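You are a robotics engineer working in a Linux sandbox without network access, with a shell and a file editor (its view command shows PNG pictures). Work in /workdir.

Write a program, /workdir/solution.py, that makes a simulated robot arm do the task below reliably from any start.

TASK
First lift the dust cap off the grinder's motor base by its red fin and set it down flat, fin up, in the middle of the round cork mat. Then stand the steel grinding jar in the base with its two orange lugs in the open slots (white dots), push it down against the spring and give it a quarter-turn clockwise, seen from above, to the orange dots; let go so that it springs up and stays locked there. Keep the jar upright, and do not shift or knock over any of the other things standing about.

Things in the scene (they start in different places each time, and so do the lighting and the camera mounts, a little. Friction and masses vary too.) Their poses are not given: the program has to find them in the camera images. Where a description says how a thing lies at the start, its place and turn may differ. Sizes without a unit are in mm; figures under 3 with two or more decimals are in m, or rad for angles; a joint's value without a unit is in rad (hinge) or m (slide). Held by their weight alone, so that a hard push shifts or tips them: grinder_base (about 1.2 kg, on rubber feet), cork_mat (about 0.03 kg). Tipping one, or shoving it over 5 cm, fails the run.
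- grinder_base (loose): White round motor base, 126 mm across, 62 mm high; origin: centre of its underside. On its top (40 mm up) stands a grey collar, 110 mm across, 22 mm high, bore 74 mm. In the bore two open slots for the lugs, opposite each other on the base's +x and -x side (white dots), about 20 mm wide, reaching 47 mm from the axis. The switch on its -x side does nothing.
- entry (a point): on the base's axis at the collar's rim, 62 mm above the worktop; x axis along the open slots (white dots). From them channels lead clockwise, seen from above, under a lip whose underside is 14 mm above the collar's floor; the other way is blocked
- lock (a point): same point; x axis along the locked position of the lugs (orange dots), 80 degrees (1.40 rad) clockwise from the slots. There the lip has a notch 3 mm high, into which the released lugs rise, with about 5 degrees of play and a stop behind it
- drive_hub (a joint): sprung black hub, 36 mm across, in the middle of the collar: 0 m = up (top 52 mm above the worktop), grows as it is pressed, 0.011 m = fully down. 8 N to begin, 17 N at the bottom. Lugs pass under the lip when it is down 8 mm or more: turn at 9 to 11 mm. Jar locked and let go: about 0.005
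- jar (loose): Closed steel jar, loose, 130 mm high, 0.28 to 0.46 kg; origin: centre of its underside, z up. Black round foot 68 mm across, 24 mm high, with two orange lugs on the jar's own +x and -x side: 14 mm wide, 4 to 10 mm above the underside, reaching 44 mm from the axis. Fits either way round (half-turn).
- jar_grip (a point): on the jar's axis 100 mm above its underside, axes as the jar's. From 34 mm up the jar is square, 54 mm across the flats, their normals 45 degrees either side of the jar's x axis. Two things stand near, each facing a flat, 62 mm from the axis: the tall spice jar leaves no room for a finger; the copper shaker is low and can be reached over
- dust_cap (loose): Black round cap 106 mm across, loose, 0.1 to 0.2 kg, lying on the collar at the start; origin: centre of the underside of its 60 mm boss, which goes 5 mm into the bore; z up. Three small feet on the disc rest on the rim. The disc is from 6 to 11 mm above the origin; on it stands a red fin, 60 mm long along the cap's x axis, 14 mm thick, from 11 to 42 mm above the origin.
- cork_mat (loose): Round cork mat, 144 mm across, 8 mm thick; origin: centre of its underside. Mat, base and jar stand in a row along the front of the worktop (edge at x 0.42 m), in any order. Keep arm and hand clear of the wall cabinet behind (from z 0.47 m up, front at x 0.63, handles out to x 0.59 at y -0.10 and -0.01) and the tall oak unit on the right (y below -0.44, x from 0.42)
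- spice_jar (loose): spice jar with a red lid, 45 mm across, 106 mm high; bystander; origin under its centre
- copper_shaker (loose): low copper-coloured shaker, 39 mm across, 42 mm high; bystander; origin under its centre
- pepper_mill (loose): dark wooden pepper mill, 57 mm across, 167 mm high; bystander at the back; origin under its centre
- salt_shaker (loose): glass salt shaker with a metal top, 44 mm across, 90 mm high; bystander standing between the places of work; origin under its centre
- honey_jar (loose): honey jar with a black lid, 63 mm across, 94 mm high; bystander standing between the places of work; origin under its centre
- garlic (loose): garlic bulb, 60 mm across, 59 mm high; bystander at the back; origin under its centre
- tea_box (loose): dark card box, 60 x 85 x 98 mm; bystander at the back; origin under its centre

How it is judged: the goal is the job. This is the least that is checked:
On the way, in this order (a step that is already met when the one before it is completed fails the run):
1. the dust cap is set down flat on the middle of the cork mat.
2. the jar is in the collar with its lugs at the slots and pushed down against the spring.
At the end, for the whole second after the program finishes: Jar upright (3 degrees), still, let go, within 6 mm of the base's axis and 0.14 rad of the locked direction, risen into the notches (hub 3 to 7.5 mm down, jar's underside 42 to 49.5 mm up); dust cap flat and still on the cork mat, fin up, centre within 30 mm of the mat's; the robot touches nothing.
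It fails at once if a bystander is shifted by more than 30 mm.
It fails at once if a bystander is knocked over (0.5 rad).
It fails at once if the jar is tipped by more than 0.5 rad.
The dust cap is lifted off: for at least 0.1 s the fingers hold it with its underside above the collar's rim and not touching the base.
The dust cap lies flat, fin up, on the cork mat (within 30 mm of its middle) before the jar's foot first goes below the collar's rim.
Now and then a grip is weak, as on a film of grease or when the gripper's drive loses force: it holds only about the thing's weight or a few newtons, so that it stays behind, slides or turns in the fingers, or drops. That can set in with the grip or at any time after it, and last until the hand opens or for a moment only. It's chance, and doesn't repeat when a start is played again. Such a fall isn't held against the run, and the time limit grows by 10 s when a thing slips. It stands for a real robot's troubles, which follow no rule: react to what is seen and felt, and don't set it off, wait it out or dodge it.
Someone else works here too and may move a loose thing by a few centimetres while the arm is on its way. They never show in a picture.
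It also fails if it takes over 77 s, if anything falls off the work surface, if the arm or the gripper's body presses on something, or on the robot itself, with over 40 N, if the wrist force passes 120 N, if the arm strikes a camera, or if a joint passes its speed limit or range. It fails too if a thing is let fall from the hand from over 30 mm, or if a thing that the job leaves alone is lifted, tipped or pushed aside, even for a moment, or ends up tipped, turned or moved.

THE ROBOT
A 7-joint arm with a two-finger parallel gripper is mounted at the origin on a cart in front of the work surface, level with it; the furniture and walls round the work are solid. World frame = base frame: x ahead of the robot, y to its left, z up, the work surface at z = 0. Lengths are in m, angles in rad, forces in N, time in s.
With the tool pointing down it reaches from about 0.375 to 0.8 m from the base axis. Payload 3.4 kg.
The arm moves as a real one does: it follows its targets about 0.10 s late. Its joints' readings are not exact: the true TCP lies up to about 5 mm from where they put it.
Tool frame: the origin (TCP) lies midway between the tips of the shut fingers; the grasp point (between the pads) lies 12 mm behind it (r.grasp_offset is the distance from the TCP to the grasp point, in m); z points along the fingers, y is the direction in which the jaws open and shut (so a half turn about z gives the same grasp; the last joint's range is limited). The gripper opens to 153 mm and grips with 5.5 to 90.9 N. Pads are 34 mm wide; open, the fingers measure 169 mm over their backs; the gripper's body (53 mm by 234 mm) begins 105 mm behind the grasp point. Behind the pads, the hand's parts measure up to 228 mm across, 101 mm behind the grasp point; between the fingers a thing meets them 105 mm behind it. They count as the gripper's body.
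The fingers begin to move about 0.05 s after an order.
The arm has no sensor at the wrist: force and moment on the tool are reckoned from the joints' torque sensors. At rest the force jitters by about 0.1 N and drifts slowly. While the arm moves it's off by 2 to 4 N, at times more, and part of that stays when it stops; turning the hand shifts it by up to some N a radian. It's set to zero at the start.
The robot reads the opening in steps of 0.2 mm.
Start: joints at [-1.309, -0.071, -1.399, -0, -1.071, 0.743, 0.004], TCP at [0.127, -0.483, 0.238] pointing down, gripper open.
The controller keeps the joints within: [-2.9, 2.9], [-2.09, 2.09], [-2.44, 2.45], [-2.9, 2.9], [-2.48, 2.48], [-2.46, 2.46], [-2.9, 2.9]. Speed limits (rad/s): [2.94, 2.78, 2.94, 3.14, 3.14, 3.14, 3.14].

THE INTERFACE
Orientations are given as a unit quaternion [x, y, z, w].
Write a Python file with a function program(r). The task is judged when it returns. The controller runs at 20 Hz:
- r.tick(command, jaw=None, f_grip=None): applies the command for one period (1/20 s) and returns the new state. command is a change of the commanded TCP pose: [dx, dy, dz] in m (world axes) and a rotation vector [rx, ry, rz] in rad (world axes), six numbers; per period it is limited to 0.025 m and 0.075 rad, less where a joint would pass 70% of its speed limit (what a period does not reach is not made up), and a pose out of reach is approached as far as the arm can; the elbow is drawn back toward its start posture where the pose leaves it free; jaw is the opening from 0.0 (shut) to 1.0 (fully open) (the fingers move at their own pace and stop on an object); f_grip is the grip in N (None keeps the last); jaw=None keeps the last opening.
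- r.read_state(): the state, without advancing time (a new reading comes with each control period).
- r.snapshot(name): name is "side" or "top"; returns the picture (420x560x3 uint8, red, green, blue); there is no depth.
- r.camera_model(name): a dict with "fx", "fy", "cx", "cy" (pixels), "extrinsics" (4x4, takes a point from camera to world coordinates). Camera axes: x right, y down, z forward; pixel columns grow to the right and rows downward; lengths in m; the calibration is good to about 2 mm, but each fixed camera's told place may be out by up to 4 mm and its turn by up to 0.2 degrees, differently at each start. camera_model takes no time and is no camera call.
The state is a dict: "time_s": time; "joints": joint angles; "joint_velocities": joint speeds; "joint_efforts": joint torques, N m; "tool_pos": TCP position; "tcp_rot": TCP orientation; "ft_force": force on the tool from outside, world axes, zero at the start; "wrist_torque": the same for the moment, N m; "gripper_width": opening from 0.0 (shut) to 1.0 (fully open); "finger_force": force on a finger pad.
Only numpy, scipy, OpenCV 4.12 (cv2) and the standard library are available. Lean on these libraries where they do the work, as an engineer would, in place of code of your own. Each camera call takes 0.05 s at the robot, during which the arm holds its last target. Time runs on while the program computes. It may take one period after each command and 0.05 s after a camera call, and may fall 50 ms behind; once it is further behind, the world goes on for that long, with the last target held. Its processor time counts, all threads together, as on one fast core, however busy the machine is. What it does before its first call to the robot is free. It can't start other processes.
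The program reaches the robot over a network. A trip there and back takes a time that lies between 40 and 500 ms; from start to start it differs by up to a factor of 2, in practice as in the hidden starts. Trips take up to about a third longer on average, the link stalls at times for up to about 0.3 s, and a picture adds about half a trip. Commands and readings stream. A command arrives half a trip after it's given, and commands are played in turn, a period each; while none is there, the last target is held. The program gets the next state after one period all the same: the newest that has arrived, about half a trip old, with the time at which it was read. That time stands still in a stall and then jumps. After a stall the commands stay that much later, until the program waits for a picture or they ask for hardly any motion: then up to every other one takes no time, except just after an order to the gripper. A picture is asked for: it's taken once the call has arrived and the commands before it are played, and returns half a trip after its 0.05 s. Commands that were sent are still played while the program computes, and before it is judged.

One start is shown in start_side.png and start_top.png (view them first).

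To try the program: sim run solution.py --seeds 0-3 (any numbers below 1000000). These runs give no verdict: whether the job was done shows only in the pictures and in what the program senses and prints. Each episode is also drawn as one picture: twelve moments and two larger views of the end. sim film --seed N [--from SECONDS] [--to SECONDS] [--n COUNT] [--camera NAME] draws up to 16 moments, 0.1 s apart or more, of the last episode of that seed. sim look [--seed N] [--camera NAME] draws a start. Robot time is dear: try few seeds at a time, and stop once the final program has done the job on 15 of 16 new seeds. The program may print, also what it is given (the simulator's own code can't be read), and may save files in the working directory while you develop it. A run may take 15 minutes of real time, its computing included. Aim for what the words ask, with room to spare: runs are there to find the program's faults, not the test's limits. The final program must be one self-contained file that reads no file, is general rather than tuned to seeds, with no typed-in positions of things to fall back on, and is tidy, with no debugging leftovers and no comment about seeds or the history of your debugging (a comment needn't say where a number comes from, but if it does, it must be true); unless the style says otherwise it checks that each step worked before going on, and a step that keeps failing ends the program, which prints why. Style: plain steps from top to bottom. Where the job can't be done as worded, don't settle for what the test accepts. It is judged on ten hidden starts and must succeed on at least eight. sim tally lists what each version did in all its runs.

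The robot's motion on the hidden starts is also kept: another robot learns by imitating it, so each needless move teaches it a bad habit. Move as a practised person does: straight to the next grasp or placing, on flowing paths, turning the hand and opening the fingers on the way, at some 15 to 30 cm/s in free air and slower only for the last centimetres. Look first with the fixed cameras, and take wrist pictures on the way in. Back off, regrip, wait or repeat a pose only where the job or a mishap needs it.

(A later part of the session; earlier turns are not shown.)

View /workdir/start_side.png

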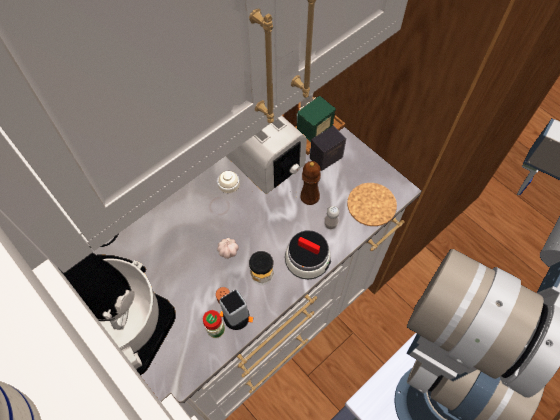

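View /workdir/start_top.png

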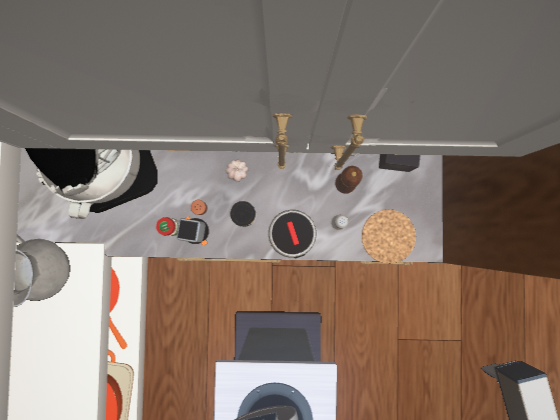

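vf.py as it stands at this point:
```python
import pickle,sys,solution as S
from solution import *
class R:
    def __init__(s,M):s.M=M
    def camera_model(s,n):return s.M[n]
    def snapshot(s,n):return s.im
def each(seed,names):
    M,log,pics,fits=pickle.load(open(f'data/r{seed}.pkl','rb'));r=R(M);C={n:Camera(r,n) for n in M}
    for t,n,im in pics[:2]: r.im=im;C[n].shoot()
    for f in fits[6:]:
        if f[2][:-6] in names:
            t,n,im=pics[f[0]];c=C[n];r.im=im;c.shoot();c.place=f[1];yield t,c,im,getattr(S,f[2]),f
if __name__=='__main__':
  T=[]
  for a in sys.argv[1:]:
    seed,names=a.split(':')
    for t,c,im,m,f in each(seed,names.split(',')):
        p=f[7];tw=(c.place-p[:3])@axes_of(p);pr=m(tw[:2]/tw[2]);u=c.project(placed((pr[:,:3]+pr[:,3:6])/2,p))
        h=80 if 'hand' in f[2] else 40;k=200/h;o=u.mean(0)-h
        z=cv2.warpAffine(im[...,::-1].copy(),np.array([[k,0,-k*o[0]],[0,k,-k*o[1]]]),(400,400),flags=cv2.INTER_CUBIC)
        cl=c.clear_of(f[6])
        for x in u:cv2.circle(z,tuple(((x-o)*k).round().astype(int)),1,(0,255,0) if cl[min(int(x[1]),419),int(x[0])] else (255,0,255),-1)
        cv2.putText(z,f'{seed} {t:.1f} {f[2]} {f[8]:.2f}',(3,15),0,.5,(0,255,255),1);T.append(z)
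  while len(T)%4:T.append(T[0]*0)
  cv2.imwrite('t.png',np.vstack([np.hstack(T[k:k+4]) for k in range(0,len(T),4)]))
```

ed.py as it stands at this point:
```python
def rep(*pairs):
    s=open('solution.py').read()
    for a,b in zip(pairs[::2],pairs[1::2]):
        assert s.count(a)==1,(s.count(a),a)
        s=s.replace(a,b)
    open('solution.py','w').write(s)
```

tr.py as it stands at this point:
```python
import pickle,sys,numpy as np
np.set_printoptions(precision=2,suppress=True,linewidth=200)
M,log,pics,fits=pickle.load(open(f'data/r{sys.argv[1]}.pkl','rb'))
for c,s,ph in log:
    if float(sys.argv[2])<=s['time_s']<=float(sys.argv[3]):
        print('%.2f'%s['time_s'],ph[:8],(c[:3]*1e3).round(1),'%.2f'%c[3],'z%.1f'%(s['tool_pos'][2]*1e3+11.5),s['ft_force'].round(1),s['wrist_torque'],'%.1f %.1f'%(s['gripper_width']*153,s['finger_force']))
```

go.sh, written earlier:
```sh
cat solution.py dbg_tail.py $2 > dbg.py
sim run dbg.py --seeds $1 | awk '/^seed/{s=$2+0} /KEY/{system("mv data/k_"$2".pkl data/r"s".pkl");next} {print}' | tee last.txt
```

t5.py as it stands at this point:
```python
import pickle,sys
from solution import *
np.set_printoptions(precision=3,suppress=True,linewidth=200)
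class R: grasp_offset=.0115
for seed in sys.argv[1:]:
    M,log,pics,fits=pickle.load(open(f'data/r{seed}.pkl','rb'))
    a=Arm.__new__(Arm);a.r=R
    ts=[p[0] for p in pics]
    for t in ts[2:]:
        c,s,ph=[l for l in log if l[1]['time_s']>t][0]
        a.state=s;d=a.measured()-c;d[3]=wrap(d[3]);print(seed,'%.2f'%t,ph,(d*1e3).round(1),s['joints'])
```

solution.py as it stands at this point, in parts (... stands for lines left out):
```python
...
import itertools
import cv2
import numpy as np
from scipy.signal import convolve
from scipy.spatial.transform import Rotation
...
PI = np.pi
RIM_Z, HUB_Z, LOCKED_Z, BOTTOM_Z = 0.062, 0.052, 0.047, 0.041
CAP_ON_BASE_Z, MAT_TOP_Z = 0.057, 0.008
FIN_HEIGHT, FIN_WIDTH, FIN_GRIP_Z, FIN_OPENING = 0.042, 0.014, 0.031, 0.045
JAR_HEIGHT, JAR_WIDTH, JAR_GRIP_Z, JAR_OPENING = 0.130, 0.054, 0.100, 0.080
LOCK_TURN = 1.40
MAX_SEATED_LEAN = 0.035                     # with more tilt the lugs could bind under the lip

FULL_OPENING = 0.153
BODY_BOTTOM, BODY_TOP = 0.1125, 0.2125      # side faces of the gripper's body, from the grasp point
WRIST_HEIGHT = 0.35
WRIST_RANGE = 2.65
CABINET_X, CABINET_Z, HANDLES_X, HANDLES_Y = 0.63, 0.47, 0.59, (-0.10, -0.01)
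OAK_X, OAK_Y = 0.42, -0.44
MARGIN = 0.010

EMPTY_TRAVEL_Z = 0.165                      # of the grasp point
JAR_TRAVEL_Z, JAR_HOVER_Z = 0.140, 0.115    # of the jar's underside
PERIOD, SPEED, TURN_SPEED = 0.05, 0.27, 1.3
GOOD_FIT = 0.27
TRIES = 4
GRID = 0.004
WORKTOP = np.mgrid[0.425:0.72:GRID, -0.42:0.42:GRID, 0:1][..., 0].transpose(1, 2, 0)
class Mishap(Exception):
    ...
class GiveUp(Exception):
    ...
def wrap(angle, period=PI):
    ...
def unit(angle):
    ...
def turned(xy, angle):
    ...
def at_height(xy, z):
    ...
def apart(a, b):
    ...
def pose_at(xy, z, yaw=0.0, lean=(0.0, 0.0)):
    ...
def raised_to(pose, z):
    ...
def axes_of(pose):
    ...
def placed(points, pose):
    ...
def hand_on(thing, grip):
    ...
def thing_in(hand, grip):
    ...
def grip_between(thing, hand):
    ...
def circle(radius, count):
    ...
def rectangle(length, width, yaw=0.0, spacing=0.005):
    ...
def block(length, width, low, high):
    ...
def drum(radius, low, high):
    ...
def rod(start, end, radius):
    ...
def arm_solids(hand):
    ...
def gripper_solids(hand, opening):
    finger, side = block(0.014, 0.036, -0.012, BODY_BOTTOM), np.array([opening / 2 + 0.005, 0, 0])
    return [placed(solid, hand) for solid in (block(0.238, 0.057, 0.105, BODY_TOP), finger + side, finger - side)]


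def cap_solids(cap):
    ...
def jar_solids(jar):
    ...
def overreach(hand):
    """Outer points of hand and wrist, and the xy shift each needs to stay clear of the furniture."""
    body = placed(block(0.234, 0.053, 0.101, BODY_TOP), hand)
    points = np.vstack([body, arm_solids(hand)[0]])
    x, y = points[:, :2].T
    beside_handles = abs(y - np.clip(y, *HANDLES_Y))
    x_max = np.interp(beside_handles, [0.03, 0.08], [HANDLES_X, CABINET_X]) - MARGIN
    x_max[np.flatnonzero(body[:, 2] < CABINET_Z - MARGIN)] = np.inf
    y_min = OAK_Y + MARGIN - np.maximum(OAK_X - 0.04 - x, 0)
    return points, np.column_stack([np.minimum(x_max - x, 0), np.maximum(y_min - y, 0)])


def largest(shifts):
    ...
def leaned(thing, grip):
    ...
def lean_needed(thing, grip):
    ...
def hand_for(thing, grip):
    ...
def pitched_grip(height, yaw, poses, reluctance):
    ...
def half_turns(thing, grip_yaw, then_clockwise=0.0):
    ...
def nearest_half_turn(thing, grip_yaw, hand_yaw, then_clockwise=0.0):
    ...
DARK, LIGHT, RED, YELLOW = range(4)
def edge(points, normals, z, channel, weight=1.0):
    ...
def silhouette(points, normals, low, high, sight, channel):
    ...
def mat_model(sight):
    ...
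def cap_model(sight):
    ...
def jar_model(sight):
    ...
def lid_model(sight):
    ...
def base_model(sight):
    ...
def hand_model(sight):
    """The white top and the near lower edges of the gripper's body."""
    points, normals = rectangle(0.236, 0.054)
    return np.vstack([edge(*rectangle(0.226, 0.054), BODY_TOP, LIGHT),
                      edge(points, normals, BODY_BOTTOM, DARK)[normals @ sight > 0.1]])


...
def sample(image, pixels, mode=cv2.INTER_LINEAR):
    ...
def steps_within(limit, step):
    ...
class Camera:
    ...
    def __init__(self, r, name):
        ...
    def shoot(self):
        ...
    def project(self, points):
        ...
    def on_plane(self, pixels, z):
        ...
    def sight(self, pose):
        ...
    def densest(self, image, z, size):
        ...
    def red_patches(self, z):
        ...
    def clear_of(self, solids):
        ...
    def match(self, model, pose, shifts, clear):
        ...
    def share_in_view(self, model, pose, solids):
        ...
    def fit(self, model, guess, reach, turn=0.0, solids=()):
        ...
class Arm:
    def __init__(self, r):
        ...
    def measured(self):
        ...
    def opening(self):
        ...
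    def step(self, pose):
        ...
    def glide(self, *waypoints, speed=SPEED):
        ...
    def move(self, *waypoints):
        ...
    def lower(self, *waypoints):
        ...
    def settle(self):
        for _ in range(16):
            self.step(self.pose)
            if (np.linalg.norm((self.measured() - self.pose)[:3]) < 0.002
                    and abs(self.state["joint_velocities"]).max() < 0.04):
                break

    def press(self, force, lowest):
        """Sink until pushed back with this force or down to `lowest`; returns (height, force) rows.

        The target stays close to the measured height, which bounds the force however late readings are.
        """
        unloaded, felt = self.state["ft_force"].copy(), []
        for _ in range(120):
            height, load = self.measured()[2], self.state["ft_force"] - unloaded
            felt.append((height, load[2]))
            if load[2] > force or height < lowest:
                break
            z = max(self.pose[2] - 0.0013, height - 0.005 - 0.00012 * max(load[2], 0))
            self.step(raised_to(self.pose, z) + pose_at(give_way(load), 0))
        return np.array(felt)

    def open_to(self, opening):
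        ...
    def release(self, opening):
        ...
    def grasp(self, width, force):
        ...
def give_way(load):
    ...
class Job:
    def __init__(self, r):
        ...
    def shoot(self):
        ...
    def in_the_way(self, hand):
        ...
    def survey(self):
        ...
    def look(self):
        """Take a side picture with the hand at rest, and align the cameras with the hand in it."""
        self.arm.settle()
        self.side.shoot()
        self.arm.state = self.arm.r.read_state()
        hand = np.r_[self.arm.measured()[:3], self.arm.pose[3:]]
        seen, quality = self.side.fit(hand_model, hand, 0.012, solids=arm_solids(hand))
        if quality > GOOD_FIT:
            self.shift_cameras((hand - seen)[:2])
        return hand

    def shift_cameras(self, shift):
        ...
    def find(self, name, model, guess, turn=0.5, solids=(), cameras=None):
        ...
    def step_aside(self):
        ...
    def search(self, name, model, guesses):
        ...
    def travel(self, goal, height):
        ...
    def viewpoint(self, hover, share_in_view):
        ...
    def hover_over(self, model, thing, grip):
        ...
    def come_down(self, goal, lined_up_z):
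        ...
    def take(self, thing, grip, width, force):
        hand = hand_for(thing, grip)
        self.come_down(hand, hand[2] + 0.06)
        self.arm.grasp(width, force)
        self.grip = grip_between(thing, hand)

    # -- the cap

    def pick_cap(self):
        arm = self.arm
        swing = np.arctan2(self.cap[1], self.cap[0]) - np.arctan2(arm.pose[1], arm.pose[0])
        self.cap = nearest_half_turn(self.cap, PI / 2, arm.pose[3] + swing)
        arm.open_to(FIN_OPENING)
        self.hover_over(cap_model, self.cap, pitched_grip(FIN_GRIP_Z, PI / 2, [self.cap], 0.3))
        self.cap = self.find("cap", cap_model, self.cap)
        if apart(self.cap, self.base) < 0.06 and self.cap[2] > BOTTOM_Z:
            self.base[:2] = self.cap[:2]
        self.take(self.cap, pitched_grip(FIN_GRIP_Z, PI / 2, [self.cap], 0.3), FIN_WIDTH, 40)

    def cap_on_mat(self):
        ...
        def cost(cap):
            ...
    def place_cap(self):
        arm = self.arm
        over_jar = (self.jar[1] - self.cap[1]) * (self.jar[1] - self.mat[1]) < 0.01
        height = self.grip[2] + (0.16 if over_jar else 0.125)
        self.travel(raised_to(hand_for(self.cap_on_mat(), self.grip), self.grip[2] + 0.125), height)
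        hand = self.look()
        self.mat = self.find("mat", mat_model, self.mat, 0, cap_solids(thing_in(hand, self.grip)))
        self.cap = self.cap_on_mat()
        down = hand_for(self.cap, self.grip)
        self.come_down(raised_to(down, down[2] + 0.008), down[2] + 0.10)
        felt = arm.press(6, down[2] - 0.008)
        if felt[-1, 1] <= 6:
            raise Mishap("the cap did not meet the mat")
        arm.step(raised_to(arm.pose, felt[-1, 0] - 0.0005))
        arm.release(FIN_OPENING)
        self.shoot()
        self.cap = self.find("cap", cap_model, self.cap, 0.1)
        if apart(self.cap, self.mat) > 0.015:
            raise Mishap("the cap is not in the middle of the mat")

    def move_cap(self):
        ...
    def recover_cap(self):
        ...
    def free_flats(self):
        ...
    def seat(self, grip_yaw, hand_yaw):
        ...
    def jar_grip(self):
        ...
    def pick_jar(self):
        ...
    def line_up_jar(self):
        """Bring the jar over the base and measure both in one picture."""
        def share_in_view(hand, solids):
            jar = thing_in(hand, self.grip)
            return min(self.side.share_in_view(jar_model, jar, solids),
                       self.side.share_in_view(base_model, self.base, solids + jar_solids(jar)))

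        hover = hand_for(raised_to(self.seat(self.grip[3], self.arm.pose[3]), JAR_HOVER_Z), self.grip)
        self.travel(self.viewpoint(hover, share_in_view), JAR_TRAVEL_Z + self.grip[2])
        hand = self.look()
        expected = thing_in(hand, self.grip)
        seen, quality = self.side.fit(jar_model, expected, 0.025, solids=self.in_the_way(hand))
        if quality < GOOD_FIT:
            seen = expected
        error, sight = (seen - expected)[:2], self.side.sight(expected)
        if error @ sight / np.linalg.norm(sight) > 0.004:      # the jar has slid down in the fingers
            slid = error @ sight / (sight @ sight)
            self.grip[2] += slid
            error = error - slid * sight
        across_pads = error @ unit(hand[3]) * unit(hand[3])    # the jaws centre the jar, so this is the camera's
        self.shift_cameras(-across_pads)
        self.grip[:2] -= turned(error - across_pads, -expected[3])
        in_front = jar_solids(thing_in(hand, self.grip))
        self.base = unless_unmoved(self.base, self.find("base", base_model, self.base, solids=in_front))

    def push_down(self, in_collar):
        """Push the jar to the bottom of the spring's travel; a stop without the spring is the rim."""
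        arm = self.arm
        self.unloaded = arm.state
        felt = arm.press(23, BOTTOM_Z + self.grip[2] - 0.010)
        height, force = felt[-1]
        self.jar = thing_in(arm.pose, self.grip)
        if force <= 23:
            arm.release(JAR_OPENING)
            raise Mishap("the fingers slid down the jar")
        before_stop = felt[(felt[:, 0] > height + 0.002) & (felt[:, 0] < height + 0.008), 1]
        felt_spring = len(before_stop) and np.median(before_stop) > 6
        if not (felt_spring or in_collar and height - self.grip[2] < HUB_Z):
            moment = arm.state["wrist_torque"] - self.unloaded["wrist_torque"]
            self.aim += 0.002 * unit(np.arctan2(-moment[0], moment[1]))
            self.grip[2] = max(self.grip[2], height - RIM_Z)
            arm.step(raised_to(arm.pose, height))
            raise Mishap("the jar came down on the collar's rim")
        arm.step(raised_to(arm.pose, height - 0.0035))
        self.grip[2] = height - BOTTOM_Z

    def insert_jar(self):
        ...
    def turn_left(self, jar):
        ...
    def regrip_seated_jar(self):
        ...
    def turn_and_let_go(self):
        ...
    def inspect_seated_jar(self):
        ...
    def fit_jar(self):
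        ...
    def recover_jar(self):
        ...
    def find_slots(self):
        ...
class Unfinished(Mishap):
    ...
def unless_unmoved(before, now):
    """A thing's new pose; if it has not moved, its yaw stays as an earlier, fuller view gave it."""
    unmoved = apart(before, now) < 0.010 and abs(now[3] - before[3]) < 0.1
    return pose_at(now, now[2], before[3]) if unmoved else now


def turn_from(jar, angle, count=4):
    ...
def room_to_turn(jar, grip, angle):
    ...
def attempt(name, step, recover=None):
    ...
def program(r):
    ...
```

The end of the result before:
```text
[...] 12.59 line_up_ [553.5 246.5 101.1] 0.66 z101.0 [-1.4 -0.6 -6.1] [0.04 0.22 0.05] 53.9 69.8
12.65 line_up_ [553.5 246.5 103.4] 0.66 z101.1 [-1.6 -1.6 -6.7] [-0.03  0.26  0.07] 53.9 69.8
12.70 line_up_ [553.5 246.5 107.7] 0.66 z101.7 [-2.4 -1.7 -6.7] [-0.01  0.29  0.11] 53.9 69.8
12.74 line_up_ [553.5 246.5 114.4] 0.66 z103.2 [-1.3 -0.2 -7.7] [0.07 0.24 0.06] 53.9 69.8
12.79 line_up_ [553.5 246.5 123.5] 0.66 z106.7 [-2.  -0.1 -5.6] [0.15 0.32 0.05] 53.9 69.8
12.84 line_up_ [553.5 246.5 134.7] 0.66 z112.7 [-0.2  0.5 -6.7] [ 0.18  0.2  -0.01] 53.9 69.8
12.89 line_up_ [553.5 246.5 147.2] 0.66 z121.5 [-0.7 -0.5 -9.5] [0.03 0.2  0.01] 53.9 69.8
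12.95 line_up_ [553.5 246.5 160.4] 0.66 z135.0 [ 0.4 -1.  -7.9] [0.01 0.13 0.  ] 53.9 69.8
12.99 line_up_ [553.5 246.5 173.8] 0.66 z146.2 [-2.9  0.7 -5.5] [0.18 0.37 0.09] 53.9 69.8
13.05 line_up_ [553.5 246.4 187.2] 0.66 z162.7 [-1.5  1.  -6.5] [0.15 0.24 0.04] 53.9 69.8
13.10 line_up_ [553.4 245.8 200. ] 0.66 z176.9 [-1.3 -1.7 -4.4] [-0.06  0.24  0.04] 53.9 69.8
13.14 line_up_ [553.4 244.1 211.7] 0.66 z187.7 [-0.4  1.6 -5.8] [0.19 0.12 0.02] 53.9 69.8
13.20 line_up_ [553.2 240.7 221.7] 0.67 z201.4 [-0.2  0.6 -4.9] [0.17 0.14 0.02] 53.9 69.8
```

```bash
cd /workdir; cat > t6.py <<'E'
from vf import *
np.set_printoptions(precision=1,suppress=True,linewidth=200)
def mk(we,wb):
  def m(sight):
    top,out=rectangle(0.226, 0.054);points, normals = rectangle(0.236, 0.054)
    a=edge(top,out,BODY_TOP,LIGHT);a[abs(out[:,0])>.5,7]=we
    return np.vstack([a,edge(points, normals, BODY_BOTTOM, DARK,wb)[normals @ sight > 0.1]])
  return m
for seed in sys.argv[1:]:
    M=pickle.load(open(f'data/r{seed}.pkl','rb'))[0]
    for t,c,im,m,f in each(seed,['hand','jar']):
        sh=(c.place-M['side']['extrinsics'][:3,3])[:2]
        if m is jar_model:
            if f[3][2]>.05:print('      jar',((f[7]-f[3])[:2]-sh)*1e3)
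            continue
        o=f'{seed} y{f[3][1]:5.2f} yaw{f[3][3]:.1f} '
        for mm in (mk(1,1),mk(4,1),mk(4,.3),mk(4,0)):
            p,q=c.fit(mm,*f[3:7]);o+=f'{((p-f[3])[:2]-sh)*1e3} {q:.2f}'.ljust(22)
        print(o)
E
python3 t6.py 0 1 2 3
```

```text
0 y-0.14 yaw2.4 [-0.3  1.3] 0.40      [0.2 1.2] 0.46        [0.2 1. ] 0.52        [0.2 1. ] 0.55        
0 y-0.33 yaw2.5 [-5.6  4.9] 0.32      [-0.6  0.8] 0.39      [-0.1  0.3] 0.53      [-0.3  0.3] 0.62      
0 y 0.21 yaw1.1 [-1.6  1.1] 0.49      [-1.6  1.1] 0.57      [-1.6  1.2] 0.58      [-1.9  1.2] 0.58      
0 y-0.14 yaw2.7 [-1.1  0.8] 0.40      [-0.6  0.8] 0.47      [-0.6  0.8] 0.53      [-0.8  0.5] 0.57      
      jar [-1.1  0. ]
1 y-0.31 yaw0.9 [ 1.  -6.9] 0.45      [ 0.8 -7.4] 0.52      [ 0.8 -7.8] 0.61      [ 1.1 -7.8] 0.67      
1 y-0.04 yaw0.9 [ 2.3 -5.9] 0.54      [ 1.8 -6.4] 0.59      [ 1.8 -6.4] 0.64      [ 1.8 -6.7] 0.67      
1 y 0.25 yaw0.7 [ 3.4 -2.6] 0.49      [ 3.1 -3.1] 0.53      [ 2.6 -3.4] 0.53      [ 2.6 -3.6] 0.53      
1 y-0.30 yaw0.6 [-0.6 -7.3] 0.42      [-0.6 -7.3] 0.50      [-0.4 -7.6] 0.59      [-0.2 -7.8] 0.65      
      jar [-1.1 -5.4]
2 y-0.03 yaw1.5 [6.2 2.3] 0.51        [5.9 2. ] 0.57        [5.7 1.8] 0.54        [5.1 2. ] 0.54        
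2 y 0.22 yaw1.5 [6.9 3.3] 0.50        [6.4 3.1] 0.57        [6.2 3.1] 0.58        [5.9 2.8] 0.58        
2 y-0.29 yaw3.4 [4.3 2. ] 0.40        [4.4 2. ] 0.47        [4.4 1.9] 0.56        [4.4 1.6] 0.62        
2 y-0.03 yaw3.2 [5.9 3.1] 0.39        [5.9 3.1] 0.48        [5.7 2.6] 0.51        [5.9 2.3] 0.54        
      jar [8.2 5.3]
3 y-0.26 yaw0.7 [ 3.3 -7.5] 0.45      [ 3.  -7.5] 0.51      [ 3.3 -7.7] 0.59      [ 3.3 -7.7] 0.65      
3 y-0.05 yaw0.7 [ 3. -6.] 0.63        [ 3. -6.] 0.66        [ 3.3 -6.3] 0.66      [ 3.3 -6.4] 0.66      
3 y 0.24 yaw0.7 [ 4.8 -2.2] 0.38      [ 4.4 -2.2] 0.51      [ 4.2 -2.2] 0.51      [ 4.2 -2.2] 0.51      
3 y-0.25 yaw1.8 [ 0.3 -2. ] 0.36      [ 1.7 -8. ] 0.43      [ 2.3 -8.3] 0.53      [ 2.3 -8.3] 0.60      
      jar [  1.4 -10. ]
```

```bash
cd /workdir; python3 - <<'E'
from ed import rep
rep('''    """The white top and the near lower edges of the gripper's body."""
    points, normals = rectangle(0.236, 0.054)
    return np.vstack([edge(*rectangle(0.226, 0.054), BODY_TOP, LIGHT),
                      edge(points, normals, BODY_BOTTOM, DARK)[normals @ sight > 0.1]])''',
'''    """The white top of the gripper's body; its short ends count as much as its long sides."""
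    points, normals = rectangle(0.226, 0.054)
    ends = abs(normals[:, 0]) > 0.5
    return np.vstack([edge(points, normals, BODY_TOP, LIGHT)[~ends], edge(points, normals, BODY_TOP, LIGHT, 4.0)[ends]])''',
"BODY_BOTTOM, BODY_TOP = 0.1125, 0.2125      # side faces of the gripper's body, from the grasp point",
"BODY_BOTTOM, BODY_TOP = 0.101, 0.2125       # of the gripper's body, above the grasp point",
"0.057, 0.105, BODY_TOP","0.057, BODY_BOTTOM, BODY_TOP","0.053, 0.101, BODY_TOP","0.053, BODY_BOTTOM, BODY_TOP",
"        if quality > GOOD_FIT:\n            self.shift","        if quality > 1.4 * GOOD_FIT:\n            self.shift",
"> 0.004:      # the jar","> 0.0055:     # the jar",
"max(self.grip[2], height - RIM_Z)","max(JAR_GRIP_Z, height - RIM_Z)",
'self.cap = self.find("cap", cap_model, self.cap)','self.cap = unless_unmoved(self.cap, self.find("cap", cap_model, self.cap))',
"abs(now[3] - before[3]) < 0.1","abs(now[3] - before[3]) < 0.15",
"def press(self, force, lowest):","def press(self, force, lowest, lead):",
"The target stays close to the measured height, which","The target keeps about `lead` below the measured height, which",
"height - 0.005 - 0.00012","height - lead - 0.00012",
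"arm.press(6, down[2] - 0.008)","arm.press(6, down[2] - 0.008, lead=0.0035)",
"down[2] + 0.008","down[2] + 0.006",
"- 0.010)\n        height","- 0.010, lead=0.005)\n        height",
"        self.hover_over(cap_model, self.cap, pitched_grip(FIN_GRIP_Z, PI / 2, [self.cap], 0.3))","        self.hover_over(cap_model, self.cap, self.cap_grip())",
"self.take(self.cap, pitched_grip(FIN_GRIP_Z, PI / 2, [self.cap], 0.3),","self.take(self.cap, self.cap_grip(),",
"    def pick_cap(self):","""    def cap_grip(self):
        return pitched_grip(FIN_GRIP_Z, PI / 2, [self.cap, pose_at(self.mat, MAT_TOP_Z, self.cap[3])], 0.4)

    def pick_cap(self):""")
E
bash go.sh 0-3
```

```text
seed 0: ran (24.68 s, 0.7 s of it while the program computed)
  peaks (forces smoothed over 0.04 s; joint_speed as a share of its limit): {'wrist_N': 52.37, 'joint_speed': 0.56}
  printed:
        3.34 side hand [ 0.534 -0.139  0.166  2.436] d [ 3.  -2.5  0. ] q0.48 v0.45
        3.41 side cap [ 0.53  -0.135  0.057  0.955] d [-2.5  0.8  5.2] q0.50 v0.49
    0.57 4.66 pick_cap [ 0.529 -0.135  0.088  2.436  0.036  0.061]
        6.36 side hand [ 0.532 -0.334  0.157  2.436] d [0.2 0.2 0. ] q0.62 v0.46
        6.36 side mat [ 0.53  -0.334  0.     0.   ] d [-1.9  1.5  0. ] q0.39 v0.73
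        8.69 side cap [ 0.527 -0.333  0.008  0.745] d [-3.3  0.8 -6.9] q0.47 v0.38
    4.66 8.69 place_cap [ 0.53  -0.333  0.04   2.436  0.045  0.091]
        8.82 top base [ 0.529 -0.134  0.     0.365] d [-1.1  1.  20.9] q0.50 v1.00
        12.23 side hand [0.551 0.215 0.166 1.104] d [-1.4  0.8  0. ] q0.57 v0.41
        12.23 side jar [0.551 0.216 0.    1.889] d [-2.   0.5  0. ] q0.64 v0.67
    8.82 13.49 pick_jar [ 0.551  0.216  0.1    1.104 -0.037  0.018]
        16.51 side hand [ 0.53  -0.134  0.216  2.721] d [1.3 0.  0. ] q0.56 v0.71
        16.51 side jar [ 0.529 -0.135  0.116  3.507] d [-0.2 -1.5  0. ] q0.56 v0.65
        16.57 side base [ 0.529 -0.134  0.     0.365] d [ 0.  -0.5  0. ] q0.54 v0.82
    13.49 16.57 line_up_jar [ 0.529 -0.134  0.215  2.721 -0.017 -0.038]
    17.38 19.07 push_down [ 0.529 -0.133  0.139  2.721 -0.017 -0.038] F [-7.1 -1.1 -2.1 -0.1] [ 2.5  3.4 46.7  0.2]
    19.07 22.12 turn_and_let_go [ 0.529 -0.133  0.14   1.311 -0.04   0.011] F [ -2.7  -0.7 -43.2  -0.1] [ 7.9 10.1  9.4  0.3]
        23.30 side hand [ 0.527 -0.134  0.212  1.311] d [-1.4 -1.5  0. ] q0.60 v0.51
        23.36 side lid [ 0.531 -0.132  0.047  2.097] d [3.  0.3 0. ] q0.62 v0.76
    22.12 23.36 inspect_seated_jar [ 0.529 -0.133  0.213  1.311 -0.04   0.011]
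    done: the cap is on the mat and the jar is locked
    left -0.6 deg, off 3.3 mm
seed 1: ran (24.05 s, 0.73 s of it while the program computed)
  peaks (forces smoothed over 0.04 s; joint_speed as a share of its limit): {'wrist_N': 41.67, 'joint_speed': 0.35}
  printed:
        2.92 side hand [ 0.509 -0.311  0.166  0.928] d [ 0. -4.  0.] q0.67 v0.50
        2.98 side cap [ 0.51  -0.304  0.057 -0.668] d [ 0.2  3.6 -1.4] q0.58 v0.93
    0.57 4.18 pick_cap [ 0.51  -0.304  0.088  0.928  0.     0.006]
        6.16 side hand [ 0.493 -0.041  0.157  0.928] d [0.8 1.4 0. ] q0.67 v0.54
        6.16 side mat [ 0.491 -0.04   0.     0.   ] d [-0.2  1.4  0. ] q0.51 v0.68
        8.44 side cap [ 0.493 -0.039  0.008 -0.618] d [1.5 1.1 1.4] q0.63 v0.66
    4.18 8.44 place_cap [ 0.491 -0.04   0.039  0.928 -0.003  0.002]
        8.59 top base [ 0.509 -0.305  0.    -0.145] d [-0.8 -0.8 -8.3] q0.57 v1.00
        10.91 side hand [0.511 0.253 0.166 0.673] d [0.6 2.7 0. ] q0.52 v0.57
        10.97 side jar [ 0.509  0.251  0.    -0.123] d [-1.4 -0.2 -0.6] q0.61 v0.63
    8.59 12.12 pick_jar [ 0.509  0.251  0.1    0.673 -0.025  0.031]
        15.50 side hand [ 0.506 -0.308  0.216  0.64 ] d [-2.5 -4.   0. ] q0.65 v0.51
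        15.50 side jar [ 0.508 -0.303  0.116 -0.145] d [-1.   1.7  0. ] q0.58 v0.71
        15.53 side base [ 0.511 -0.304  0.    -0.135] d [1.7 1.  0.6] q0.57 v0.79
    12.12 15.53 line_up_jar [ 0.509 -0.305  0.215  0.64  -0.024  0.032]
    16.42 18.12 push_down [ 0.512 -0.305  0.138  0.64  -0.024  0.032] F [-5.3 -0.3 -2.8 -0.1] [ 0.9  4.4 35.3  0.2]
    18.12 21.17 turn_and_let_go [ 0.508 -0.305  0.139 -0.77   0.028  0.029] F [ -4.2  -5.6 -34.2  -0. ] [ 4.5  0.4 11.2  0.8]
        22.68 side hand [ 0.511 -0.306  0.214 -0.47 ] d [ 2.7 -0.6  0. ] q0.69 v0.68
        22.73 side lid [ 0.509 -0.304  0.047 -1.545] d [-0.2 -0.6  0.6] q0.45 v0.57
    21.17 22.73 inspect_seated_jar [ 0.508 -0.305  0.213 -0.47   0.028  0.029]
    done: the cap is on the mat and the jar is locked
    left -0.0 deg, off 1.8 mm
seed 2: ran (24.46 s, 0.71 s of it while the program computed)
  peaks (forces smoothed over 0.04 s; joint_speed as a share of its limit): {'wrist_N': 49.96, 'joint_speed': 0.48}; upsets: ['cork_mat was moved 19 mm at 6.1 s']
  printed:
        3.58 side hand [ 0.508 -0.029  0.166  1.516] d [ 4.2 -0.8  0. ] q0.54 v0.45
        3.63 side cap [ 0.501 -0.027  0.057 -0.055] d [-3.5  0.5  0. ] q0.60 v0.77
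    0.64 4.93 pick_cap [ 0.501 -0.027  0.088  1.516  0.    -0.   ]
        7.00 side hand [0.497 0.222 0.157 1.516] d [0.6 0.8 0. ] q0.58 v0.44
        7.00 side mat [0.509 0.212 0.    0.   ] d [12.7 -9.8  0. ] q0.50 v0.63
        9.39 side cap [ 0.509  0.215  0.008 -0.055] d [0.  2.8 0. ] q0.58 v0.50
    4.93 9.39 place_cap [0.509 0.212 0.039 1.516 0.    0.   ]
        9.54 top base [ 0.5   -0.028  0.    -0.705] d [ -0.8  -0.8 -40.4] q0.49 v1.00
        12.88 side hand [ 0.496 -0.296  0.166  3.402] d [-0.8 -1.4  0. ] q0.63 v0.55
        12.93 side jar [ 0.492 -0.294  0.     2.592] d [-4.   1.5 -1.4] q0.63 v0.73
    9.54 14.07 pick_jar [ 0.492 -0.294  0.1    3.402  0.     0.   ]
        16.37 side hand [ 0.501 -0.028  0.217  3.222] d [1. 1. 0.] q0.54 v0.82
        16.37 side jar [ 0.503 -0.027  0.117  2.437] d [2.5 2.  0. ] q0.55 v0.66
        16.45 side base [ 0.497 -0.027  0.    -0.705] d [-3.3  0.5  0. ] q0.58 v0.86
    14.07 16.45 line_up_jar [ 0.5   -0.028  0.215  3.222  0.     0.   ]
    17.40 18.95 push_down [ 0.497 -0.029  0.139  3.222  0.     0.   ] F [-7.8 -1.2 -1.5 -0.1] [ 1.7  2.5 50.7  0.1]
    18.95 22.00 turn_and_let_go [ 0.495 -0.028  0.14   1.812  0.     0.   ] F [ -0.4  -4.4 -47.4  -0. ] [11.4  0.3  0.   0.5]
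        23.08 side hand [0.492 0.001 0.228 1.812] d [-2.2 -1.7  0. ] q0.60 v0.46
        23.14 side lid [ 0.501 -0.026  0.047  1.017] d [ 4.8  1.1 -0.6] q0.59 v0.60
    22.00 23.14 inspect_seated_jar [0.495 0.002 0.228 1.812 0.    0.   ]
    done: the cap is on the mat and the jar is locked
    left -1.1 deg, off 4.5 mm
seed 3: ran (23.61 s, 0.61 s of it while the program computed)
  peaks (forces smoothed over 0.04 s; joint_speed as a share of its limit): {'wrist_N': 37.17, 'joint_speed': 0.4}; upsets: ['cork_mat was moved 25 mm at 2.3 s']
  printed:
        2.94 side hand [ 0.544 -0.265  0.166  0.733] d [ 2.7 -8.   0. ] q0.65 v0.49
        3.01 side cap [ 0.539 -0.249  0.057 -0.852] d [-2.7  7.8 -0.9] q0.60 v0.96
    0.47 4.21 pick_cap [ 0.539 -0.249  0.088  0.733  0.     0.   ]
        6.03 side hand [ 0.488 -0.045  0.157  0.733] d [-0.2  1.4  0. ] q0.66 v0.55
        6.03 side mat [ 0.473 -0.019  0.     0.   ] d [-14.8  27.2   0. ] q0.47 v0.76
        8.63 side cap [ 0.476 -0.017  0.008 -1.347] d [ 2.3  1.4 -0.6] q0.51 v0.50
    4.21 8.63 place_cap [ 0.473 -0.019  0.039  0.233  0.     0.   ]
        8.76 top base [ 0.54  -0.25   0.    -0.545] d [  0.6  -0.5 -31.2] q0.53 v1.00
        11.03 side hand [0.556 0.248 0.166 0.657] d [0.6 5.3 0. ] q0.52 v0.35
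        11.08 side jar [0.554 0.246 0.    1.482] d [-1.9  1.1  2.3] q0.55 v0.71
    8.76 12.29 pick_jar [ 0.554  0.246  0.1    0.657 -0.075  0.095]
        15.76 side hand [ 0.539 -0.256  0.216  1.811] d [-0.8 -7.3  0. ] q0.60 v0.50
        15.76 side jar [ 0.537 -0.251  0.116  2.597] d [-3.  -1.7  0. ] q0.54 v0.58
        15.82 side base [ 0.54  -0.247  0.    -0.53 ] d [-0.5  2.5  0.9] q0.59 v0.75
    12.29 15.82 line_up_jar [ 0.54  -0.25   0.215  1.811 -0.118 -0.029]
    16.66 18.17 push_down [ 0.543 -0.246  0.139  1.811 -0.118 -0.029] F [-4.3 -0.7 -1.5 -0.1] [ 2.9  4.1 46.1  0.2]
    18.17 21.22 turn_and_let_go [ 0.541 -0.25   0.139  0.401 -0.047  0.112] F [  0.   -4.5 -43.3  -0.3] [7.5 0.4 0.  0.1]
        22.23 side hand [ 0.541 -0.249  0.212  0.401] d [0.9 0.8 0. ] q0.63 v0.52
        22.23 side lid [ 0.54  -0.248  0.047  1.197] d [ 0.6 -0.8  0.6] q0.54 v1.00
    21.22 22.28 inspect_seated_jar [ 0.541 -0.25   0.213  0.401 -0.047  0.112]
    done: the cap is on the mat and the jar is locked
    left -0.0 deg, off 1.0 mm
seed 0 drawn, picture: /workdir/pics/film_29_0.png
seed 1 drawn, picture: /workdir/pics/film_29_1.png
seed 2 drawn, picture: /workdir/pics/film_29_2.png
seed 3 drawn, picture: /workdir/pics/film_29_3.png
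4 run
```

View /workdir/pics/film_29_1.png

```bash
cd /workdir; python3 tr.py 1 17.9 21.4; echo; python3 tr.py 2 18.7 22.1 | awk 'NR%2'
```

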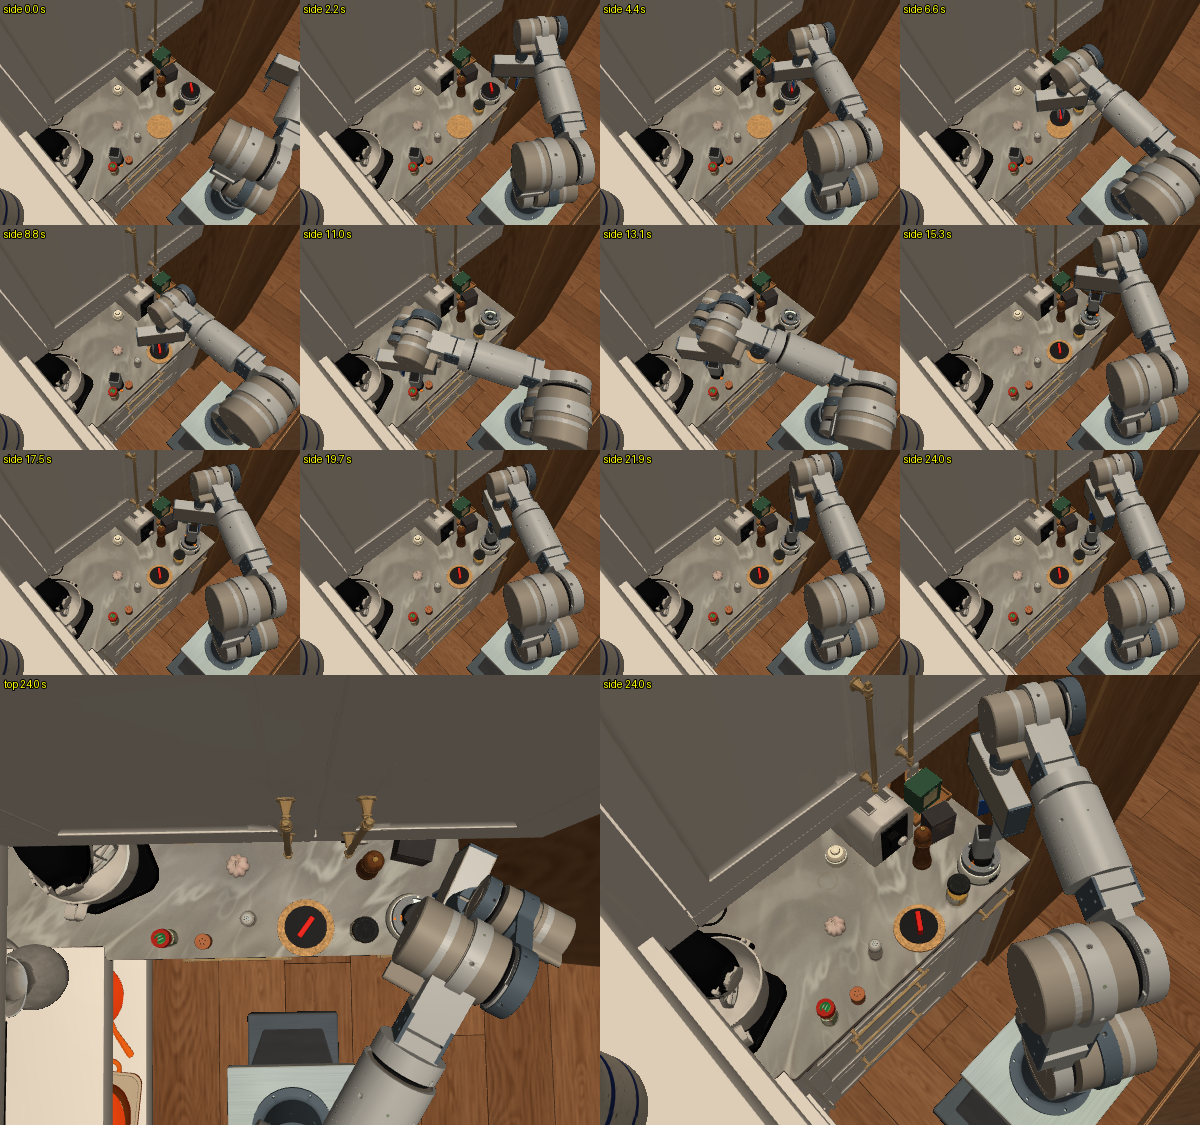

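```text
17.93 push_dow [ 511.9 -305.5  139.7] 0.64 z144.3 [-1.3  3.8 11.4] [ 0.71  0.69 -0.14] 53.9 69.9
17.98 push_dow [ 511.9 -305.5  138.8] 0.64 z143.2 [-2.   4.  11.2] [ 0.6   0.61 -0.09] 53.9 69.9
18.02 push_dow [ 511.9 -305.5  137.7] 0.64 z142.3 [-1.7  4.1 12.4] [ 0.65  0.63 -0.11] 53.9 69.9
18.06 push_dow [ 511.9 -305.5  136.6] 0.64 z141.9 [-1.8  3.7 23.5] [ 0.51  0.82 -0.2 ] 53.9 69.9
18.12 push_dow [ 511.9 -305.5  135.5] 0.64 z141.8 [-3.4  5.2 32.9] [ 1.34  1.5  -0.23] 53.9 69.9
18.16 turn_and [ 511.9 -305.5  138.4] 0.64 z141.8 [-4.8  5.5 36.6] [ 1.4   1.82 -0.22] 53.9 69.9
18.23 turn_and [ 511.9 -305.5  138.4] 0.64 z141.7 [-6.1  5.4 44.1] [ 1.65  2.16 -0.18] 53.9 69.9
18.27 turn_and [ 511.8 -305.5  138.7] 0.63 z141.8 [-5.5  5.6 32.7] [ 1.73  2.19 -0.2 ] 53.9 69.9
18.32 turn_and [ 511.6 -305.5  139.2] 0.62 z141.8 [-5.3  4.6 29.5] [ 1.54  1.94 -0.06] 53.9 69.9
18.38 turn_and [ 511.5 -305.5  139.5] 0.61 z141.8 [-4.9  5.4 27. ] [ 1.35  1.73 -0.04] 53.9 69.9
18.42 turn_and [ 511.4 -305.6  139.7] 0.59 z141.9 [-4.5  5.6 22.5] [ 1.23  1.47 -0.02] 53.9 69.9
18.48 turn_and [ 511.3 -305.6  139.8] 0.56 z141.9 [-3.3  4.3 18.3] [ 1.01  1.18 -0.03] 53.9 69.9
18.52 turn_and [ 511.2 -305.6  139.8] 0.54 z141.9 [-2.3  5.2 16.8] [ 1.01  1.03 -0.09] 53.9 69.9
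18.57 turn_and [ 511.1 -305.6  139.8] 0.51 z141.9 [-0.7  4.3 12.1] [ 0.7   0.79 -0.18] 53.9 69.9
18.62 turn_and [ 511.1 -305.7  139.8] 0.47 z141.9 [-1.2  3.5 13.8] [ 0.73  0.76 -0.12] 53.9 69.9
18.67 turn_and [ 511.  -305.7  139.6] 0.43 z141.9 [ 1.1  3.3 14.5] [ 0.81  0.66 -0.26] 53.9 69.9
18.73 turn_and [ 510.9 -305.7  139.5] 0.39 z141.9 [-0.8  1.7 13.3] [ 0.65  0.74 -0.07] 53.9 69.9
18.76 turn_and [ 510.8 -305.8  139.4] 0.35 z141.9 [-0.5  3.7 15. ] [ 0.82  0.77 -0.14] 53.9 69.9
18.82 turn_and [ 510.8 -305.8  139.3] 0.30 z141.9 [-2.9  3.9 16.6] [0.92 0.91 0.05] 53.9 69.9
18.87 turn_and [ 510.7 -305.8  139.3] 0.26 z141.9 [-2.8  4.1 17. ] [0.92 0.96 0.02] 53.9 69.9
18.92 turn_and [ 510.6 -305.8  139.2] 0.21 z141.9 [-1.8  4.  19.5] [ 1.04  0.95 -0.07] 53.9 69.9
18.98 turn_and [ 510.5 -305.9  139.2] 0.15 z141.9 [-1.3  3.6 18.8] [ 0.87  0.89 -0.09] 53.9 69.9
19.02 turn_and [ 510.4 -305.9  139.2] 0.10 z141.9 [-3.3  3.4 15.6] [0.65 0.94 0.13] 53.9 69.9
19.07 turn_and [ 510.3 -305.9  139.2] 0.05 z141.9 [-2.5  3.3 18.5] [0.91 0.95 0.07] 53.9 69.9
19.12 turn_and [ 510.1 -305.9  139.2] -0.01 z141.9 [-3.9  4.7 18.9] [1.03 0.99 0.18] 53.9 69.9
19.18 turn_and [ 510.  -305.9  139.2] -0.06 z141.9 [-1.8  3.1 19.5] [ 0.97  0.92 -0.01] 53.9 69.9
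19.22 turn_and [ 509.9 -305.9  139.2] -0.12 z141.9 [-2.2  2.9 17.4] [0.72 0.95 0.03] 53.9 69.9
19.27 turn_and [ 509.8 -305.9  139.2] -0.17 z141.9 [-3.   3.3 16.6] [0.63 1.   0.12] 53.9 69.9
19.32 turn_and [ 509.7 -305.8  139.2] -0.23 z141.9 [-3.5  1.7 17.9] [0.74 0.95 0.14] 53.9 69.9
19.37 turn_and [ 509.6 -305.8  139.1] -0.28 z141.9 [-2.   4.2 17.5] [0.79 0.92 0.1 ] 53.9 69.9
19.42 turn_and [ 509.5 -305.8  139.1] -0.33 z141.9 [-4.6  3.9 17.9] [0.79 1.   0.31] 53.9 69.9
19.47 turn_and [ 509.4 -305.7  139.1] -0.38 z141.9 [-3.6  2.2 18. ] [0.67 1.   0.14] 53.9 69.9
19.52 turn_and [ 509.2 -305.7  139.1] -0.43 z141.9 [-3.6  2.7 18.2] [0.64 1.04 0.17] 53.9 69.9
19.57 turn_and [ 509.1 -305.7  139.1] -0.48 z141.9 [-3.7  2.5 17.8] [0.56 1.08 0.16] 53.9 69.9
19.62 turn_and [ 509.  -305.6  139.1] -0.52 z141.9 [-4.5  2.1 19.2] [0.61 1.04 0.18] 53.9 69.9
19.67 turn_and [ 508.9 -305.6  139.1] -0.56 z142.0 [-5.6  2.6 18. ] [0.5  1.16 0.29] 53.9 69.9
19.73 turn_and [ 508.8 -305.5  139.1] -0.60 z142.0 [-4.6  3.  16.8] [0.41 1.21 0.26] 53.9 69.9
19.77 turn_and [ 508.7 -305.5  139.1] -0.63 z142.0 [-4.1  1.6 17.3] [0.38 1.19 0.15] 53.9 69.9
19.82 turn_and [ 508.5 -305.5  139.1] -0.67 z142.0 [-5.6  0.6 18.5] [0.38 1.17 0.17] 53.9 69.9
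19.87 turn_and [ 508.5 -305.4  139.1] -0.69 z142.0 [-4.3  1.1 17.7] [0.33 1.17 0.13] 53.9 69.9
19.92 turn_and [ 508.3 -305.4  139.1] -0.72 z142.0 [-5.2  1.7 19.7] [0.41 1.07 0.22] 53.9 69.9
19.98 turn_and [ 508.3 -305.4  139.1] -0.74 z142.0 [-5.9  0.7 18.7] [0.32 1.13 0.18] 53.9 69.9
20.02 turn_and [ 508.1 -305.3  139.1] -0.75 z142.0 [-5.6  1.6 17.8] [0.29 1.17 0.23] 53.9 69.9
20.07 turn_and [ 508.  -305.3  139.1] -0.76 z142.0 [-6.3  0.7 17.8] [0.24 1.15 0.22] 53.9 69.9
20.12 turn_and [ 507.9 -305.3  139.1] -0.77 z142.0 [-4.7  3.  18.6] [0.32 1.07 0.36] 53.9 69.9
20.17 turn_and [ 507.8 -305.3  139.1] -0.77 z142.0 [-5.9  1.6 18.8] [0.2  1.24 0.44] 53.9 69.9
20.22 turn_and [ 507.8 -305.3  139.1] -0.77 z142.0 [-7.6  0.4 18.6] [0.13 1.38 0.45] 53.9 69.9
20.27 turn_and [ 507.8 -305.3  139.1] -0.77 z142.0 [-6.4  0.4 17.9] [0.15 1.42 0.39] 53.9 69.9
20.32 turn_and [ 507.8 -305.3  139.1] -0.77 z142.0 [-6.3  1.6 18. ] [0.23 1.46 0.46] 53.9 69.9
20.38 turn_and [ 507.8 -305.3  139.1] -0.77 z142.0 [-6.4  2.4 18. ] [0.24 1.48 0.55] 53.9 69.9
20.43 turn_and [ 507.8 -305.3  139.1] -0.77 z142.0 [-6.   2.3 17.8] [0.21 1.5  0.51] 53.9 69.9
20.48 turn_and [ 507.8 -305.3  139.1] -0.77 z142.0 [-5.9  1.9 18. ] [0.22 1.48 0.49] 53.9 69.9
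20.52 turn_and [ 507.8 -305.3  139.1] -0.77 z142.0 [-5.9  1.8 18.2] [0.22 1.46 0.49] 53.9 69.9
20.57 turn_and [ 507.8 -305.3  139.1] -0.77 z142.0 [-5.9  1.7 18.2] [0.22 1.46 0.48] 53.9 69.9
20.62 turn_and [ 507.8 -305.3  139.1] -0.77 z142.0 [-5.9  1.5 18.2] [0.21 1.46 0.47] 53.9 69.9
20.67 turn_and [ 507.8 -305.3  139.1] -0.77 z142.0 [-5.8  1.5 18.3] [0.21 1.45 0.47] 53.9 69.9
20.72 turn_and [ 507.8 -305.3  139.1] -0.77 z142.0 [-6.   1.5 18.4] [0.22 1.46 0.47] 53.9 69.9
20.77 turn_and [ 507.8 -305.3  139.1] -0.77 z142.0 [-6.   1.5 18.6] [0.22 1.46 0.48] 53.9 69.9
20.82 turn_and [ 507.8 -305.3  139.1] -0.77 z142.0 [-6.   1.5 18.5] [0.22 1.45 0.47] 53.9 69.9
20.87 turn_and [ 507.8 -305.3  139.1] -0.77 z142.0 [-6.   1.3 18.5] [0.2  1.46 0.47] 53.9 69.9
20.93 turn_and [ 507.8 -305.3  139.1] -0.77 z142.0 [-6.   1.4 18.5] [0.22 1.46 0.47] 53.9 69.9
20.98 turn_and [ 507.8 -305.3  139.1] -0.77 z142.0 [-5.9  1.4 18.5] [0.23 1.45 0.47] 53.9 69.9
21.02 turn_and [ 507.8 -305.3  139.1] -0.77 z142.0 [-6.   1.3 18.5] [0.21 1.46 0.46] 53.9 69.9
21.07 turn_and [ 507.8 -305.3  139.1] -0.77 z142.0 [-5.6  1.4 16.7] [0.15 1.17 0.41] 54.1 17.5
21.12 turn_and [ 507.8 -305.3  139.1] -0.77 z141.5 [-2.7 -0.4  0.2] [-0.03  0.08  0.12] 59.9 0.0
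21.17 turn_and [ 507.8 -305.3  139.1] -0.77 z140.8 [-0.4 -0.4 -1.3] [-0.05  0.09  0.  ] 69.2 0.0
21.23 inspect_ [ 507.8 -305.3  139.1] -0.77 z140.1 [-2.   0.  -0.2] [0.05 0.01 0.08] 76.9 0.0
21.27 inspect_ [ 507.8 -305.3  139.3] -0.77 z139.7 [-3.5  2.3 -0.4] [0.1 0.1 0.3] 78.6 0.0
21.32 inspect_ [ 507.8 -305.3  140.1] -0.77 z139.6 [-3.4  1.9  0.8] [0.14 0.   0.27] 79.5 0.0
21.38 inspect_ [ 507.8 -305.3  142.2] -0.77 z139.5 [-3.5  1.2  0.6] [0.12 0.02 0.23] 79.9 0.0

18.74 push_dow [496.9 -29.2 140.1] 3.22 z144.9 [-4.7  2.4 10.9] [-0.05  0.71 -0.16] 53.9 70.0
18.84 push_dow [496.9 -29.2 138.1] 3.22 z142.9 [-4.2  2.  13.7] [-0.04  1.02 -0.12] 53.9 70.0
18.95 push_dow [496.9 -29.2 135.8] 3.22 z142.0 [-10.9   3.3  46.4] [ 0.04  2.84 -0.18] 53.9 70.1
18.97 turn_and [496.9 -29.2 138.5] 3.22 z142.0 [-11.2   3.4  46.2] [ 0.03  2.91 -0.19] 53.9 70.1
19.15 turn_and [496.6 -29.2 139.8] 3.20 z142.1 [-8.4  3.5 31.2] [-0.09  1.78 -0.22] 53.9 70.0
19.25 turn_and [496.4 -29.2 140.7] 3.17 z142.1 [-7.2  2.8 31.1] [-0.16  1.49 -0.15] 53.9 70.0
19.35 turn_and [496.3 -29.2 141.2] 3.12 z142.2 [-3.2  0.2 16.7] [-0.24  0.67 -0.02] 53.9 70.0
19.45 turn_and [496.2 -29.2 141.4] 3.05 z142.3 [-1.9  1.7 11.9] [-0.38  0.14 -0.13] 53.9 70.0
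19.55 turn_and [496.1 -29.2 141.2] 2.97 z142.6 [-4.3 -0.3 12.4] [-0.38  0.1   0.03] 53.9 70.0
19.64 turn_and [495.9 -29.2 141.1] 2.89 z142.9 [-3.3  0.  11.5] [-0.45  0.09 -0.01] 53.9 70.0
19.75 turn_and [495.7 -29.1 140.9] 2.79 z143.1 [-0.6  0.2 11.9] [-0.49  0.18 -0.04] 53.9 70.0
19.84 turn_and [495.6 -29.1 140.8] 2.68 z143.1 [-4.  -0.6 13. ] [-0.46  0.1   0.08] 53.9 70.0
19.94 turn_and [495.4 -29.  140.6] 2.57 z143.0 [-0.4  2.2 12.1] [-0.6   0.13 -0.18] 53.9 70.0
20.04 turn_and [495.2 -28.8 140.4] 2.46 z142.8 [-3.7  0.2 10.3] [-0.6  -0.13  0.08] 53.9 70.0
20.14 turn_and [495.1 -28.7 140.2] 2.35 z142.7 [-2.2 -0.3 13.4] [-0.46  0.15  0.1 ] 53.9 70.0
20.25 turn_and [495.  -28.6 140.1] 2.25 z142.5 [-1.2 -0.1 11.9] [-0.56  0.11  0.04] 53.9 70.0
20.35 turn_and [494.9 -28.4 139.9] 2.15 z142.3 [-1.3 -1.1 13.3] [-0.51  0.16  0.09] 53.9 70.0
20.45 turn_and [494.8 -28.3 139.7] 2.06 z142.3 [-1.2 -0.9 14.9] [-0.47  0.32  0.07] 53.9 70.0
20.55 turn_and [494.7 -28.2 139.7] 1.98 z142.3 [ 0.1  1.  16.6] [-0.62  0.42 -0.11] 53.9 70.0
20.65 turn_and [494.7 -28.1 139.7] 1.92 z142.3 [-0.9  1.9 17.4] [-0.66  0.41 -0.05] 53.9 70.0
20.74 turn_and [494.6 -28.  139.7] 1.87 z142.3 [-2.8  0.1 18. ] [-0.57  0.36  0.15] 53.9 70.0
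20.84 turn_and [494.6 -27.9 139.7] 1.83 z142.3 [-2.2 -0.4 16.8] [-0.64  0.35  0.13] 53.9 70.0
20.94 turn_and [494.6 -27.9 139.7] 1.81 z142.3 [-1.7  0.  17.1] [-0.63  0.4   0.1 ] 53.9 70.0
21.04 turn_and [494.6 -27.9 139.7] 1.81 z142.3 [-1.1  1.9 16.4] [-0.76  0.4   0.03] 53.9 70.0
21.15 turn_and [494.6 -27.9 139.7] 1.81 z142.3 [-1.6 -0.5 18.4] [-0.33  0.55  0.18] 53.9 70.0
21.24 turn_and [494.6 -27.9 139.7] 1.81 z142.3 [-2.8  0.4 18.1] [-0.3   0.55  0.3 ] 53.9 70.0
21.34 turn_and [494.6 -27.9 139.7] 1.81 z142.3 [-2.5  0.6 18. ] [-0.36  0.57  0.28] 53.9 70.0
21.45 turn_and [494.6 -27.9 139.7] 1.81 z142.3 [-2.3  0.4 17.8] [-0.39  0.58  0.28] 53.9 70.0
21.54 turn_and [494.6 -27.9 139.7] 1.81 z142.3 [-2.   0.8 18.1] [-0.28  0.6   0.25] 53.9 70.0
21.65 turn_and [494.6 -27.9 139.7] 1.81 z142.3 [-2.1  0.5 18.1] [-0.28  0.59  0.24] 53.9 70.0
21.75 turn_and [494.6 -27.9 139.7] 1.81 z142.3 [-2.1  0.7 18.2] [-0.26  0.57  0.25] 53.9 70.0
21.84 turn_and [494.6 -27.9 139.7] 1.81 z142.3 [-1.9  0.5 18.1] [-0.27  0.57  0.24] 53.9 70.0
21.94 turn_and [494.6 -27.9 139.7] 1.81 z141.6 [ 0.1 -0.8 -0.1] [ 0.06  0.05 -0.  ] 62.9 0.0
22.05 inspect_ [494.6 -27.9 139.7] 1.81 z140.4 [-0.1 -0.2 -1.9] [-0.13  0.    0.  ] 77.8 0.0
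```

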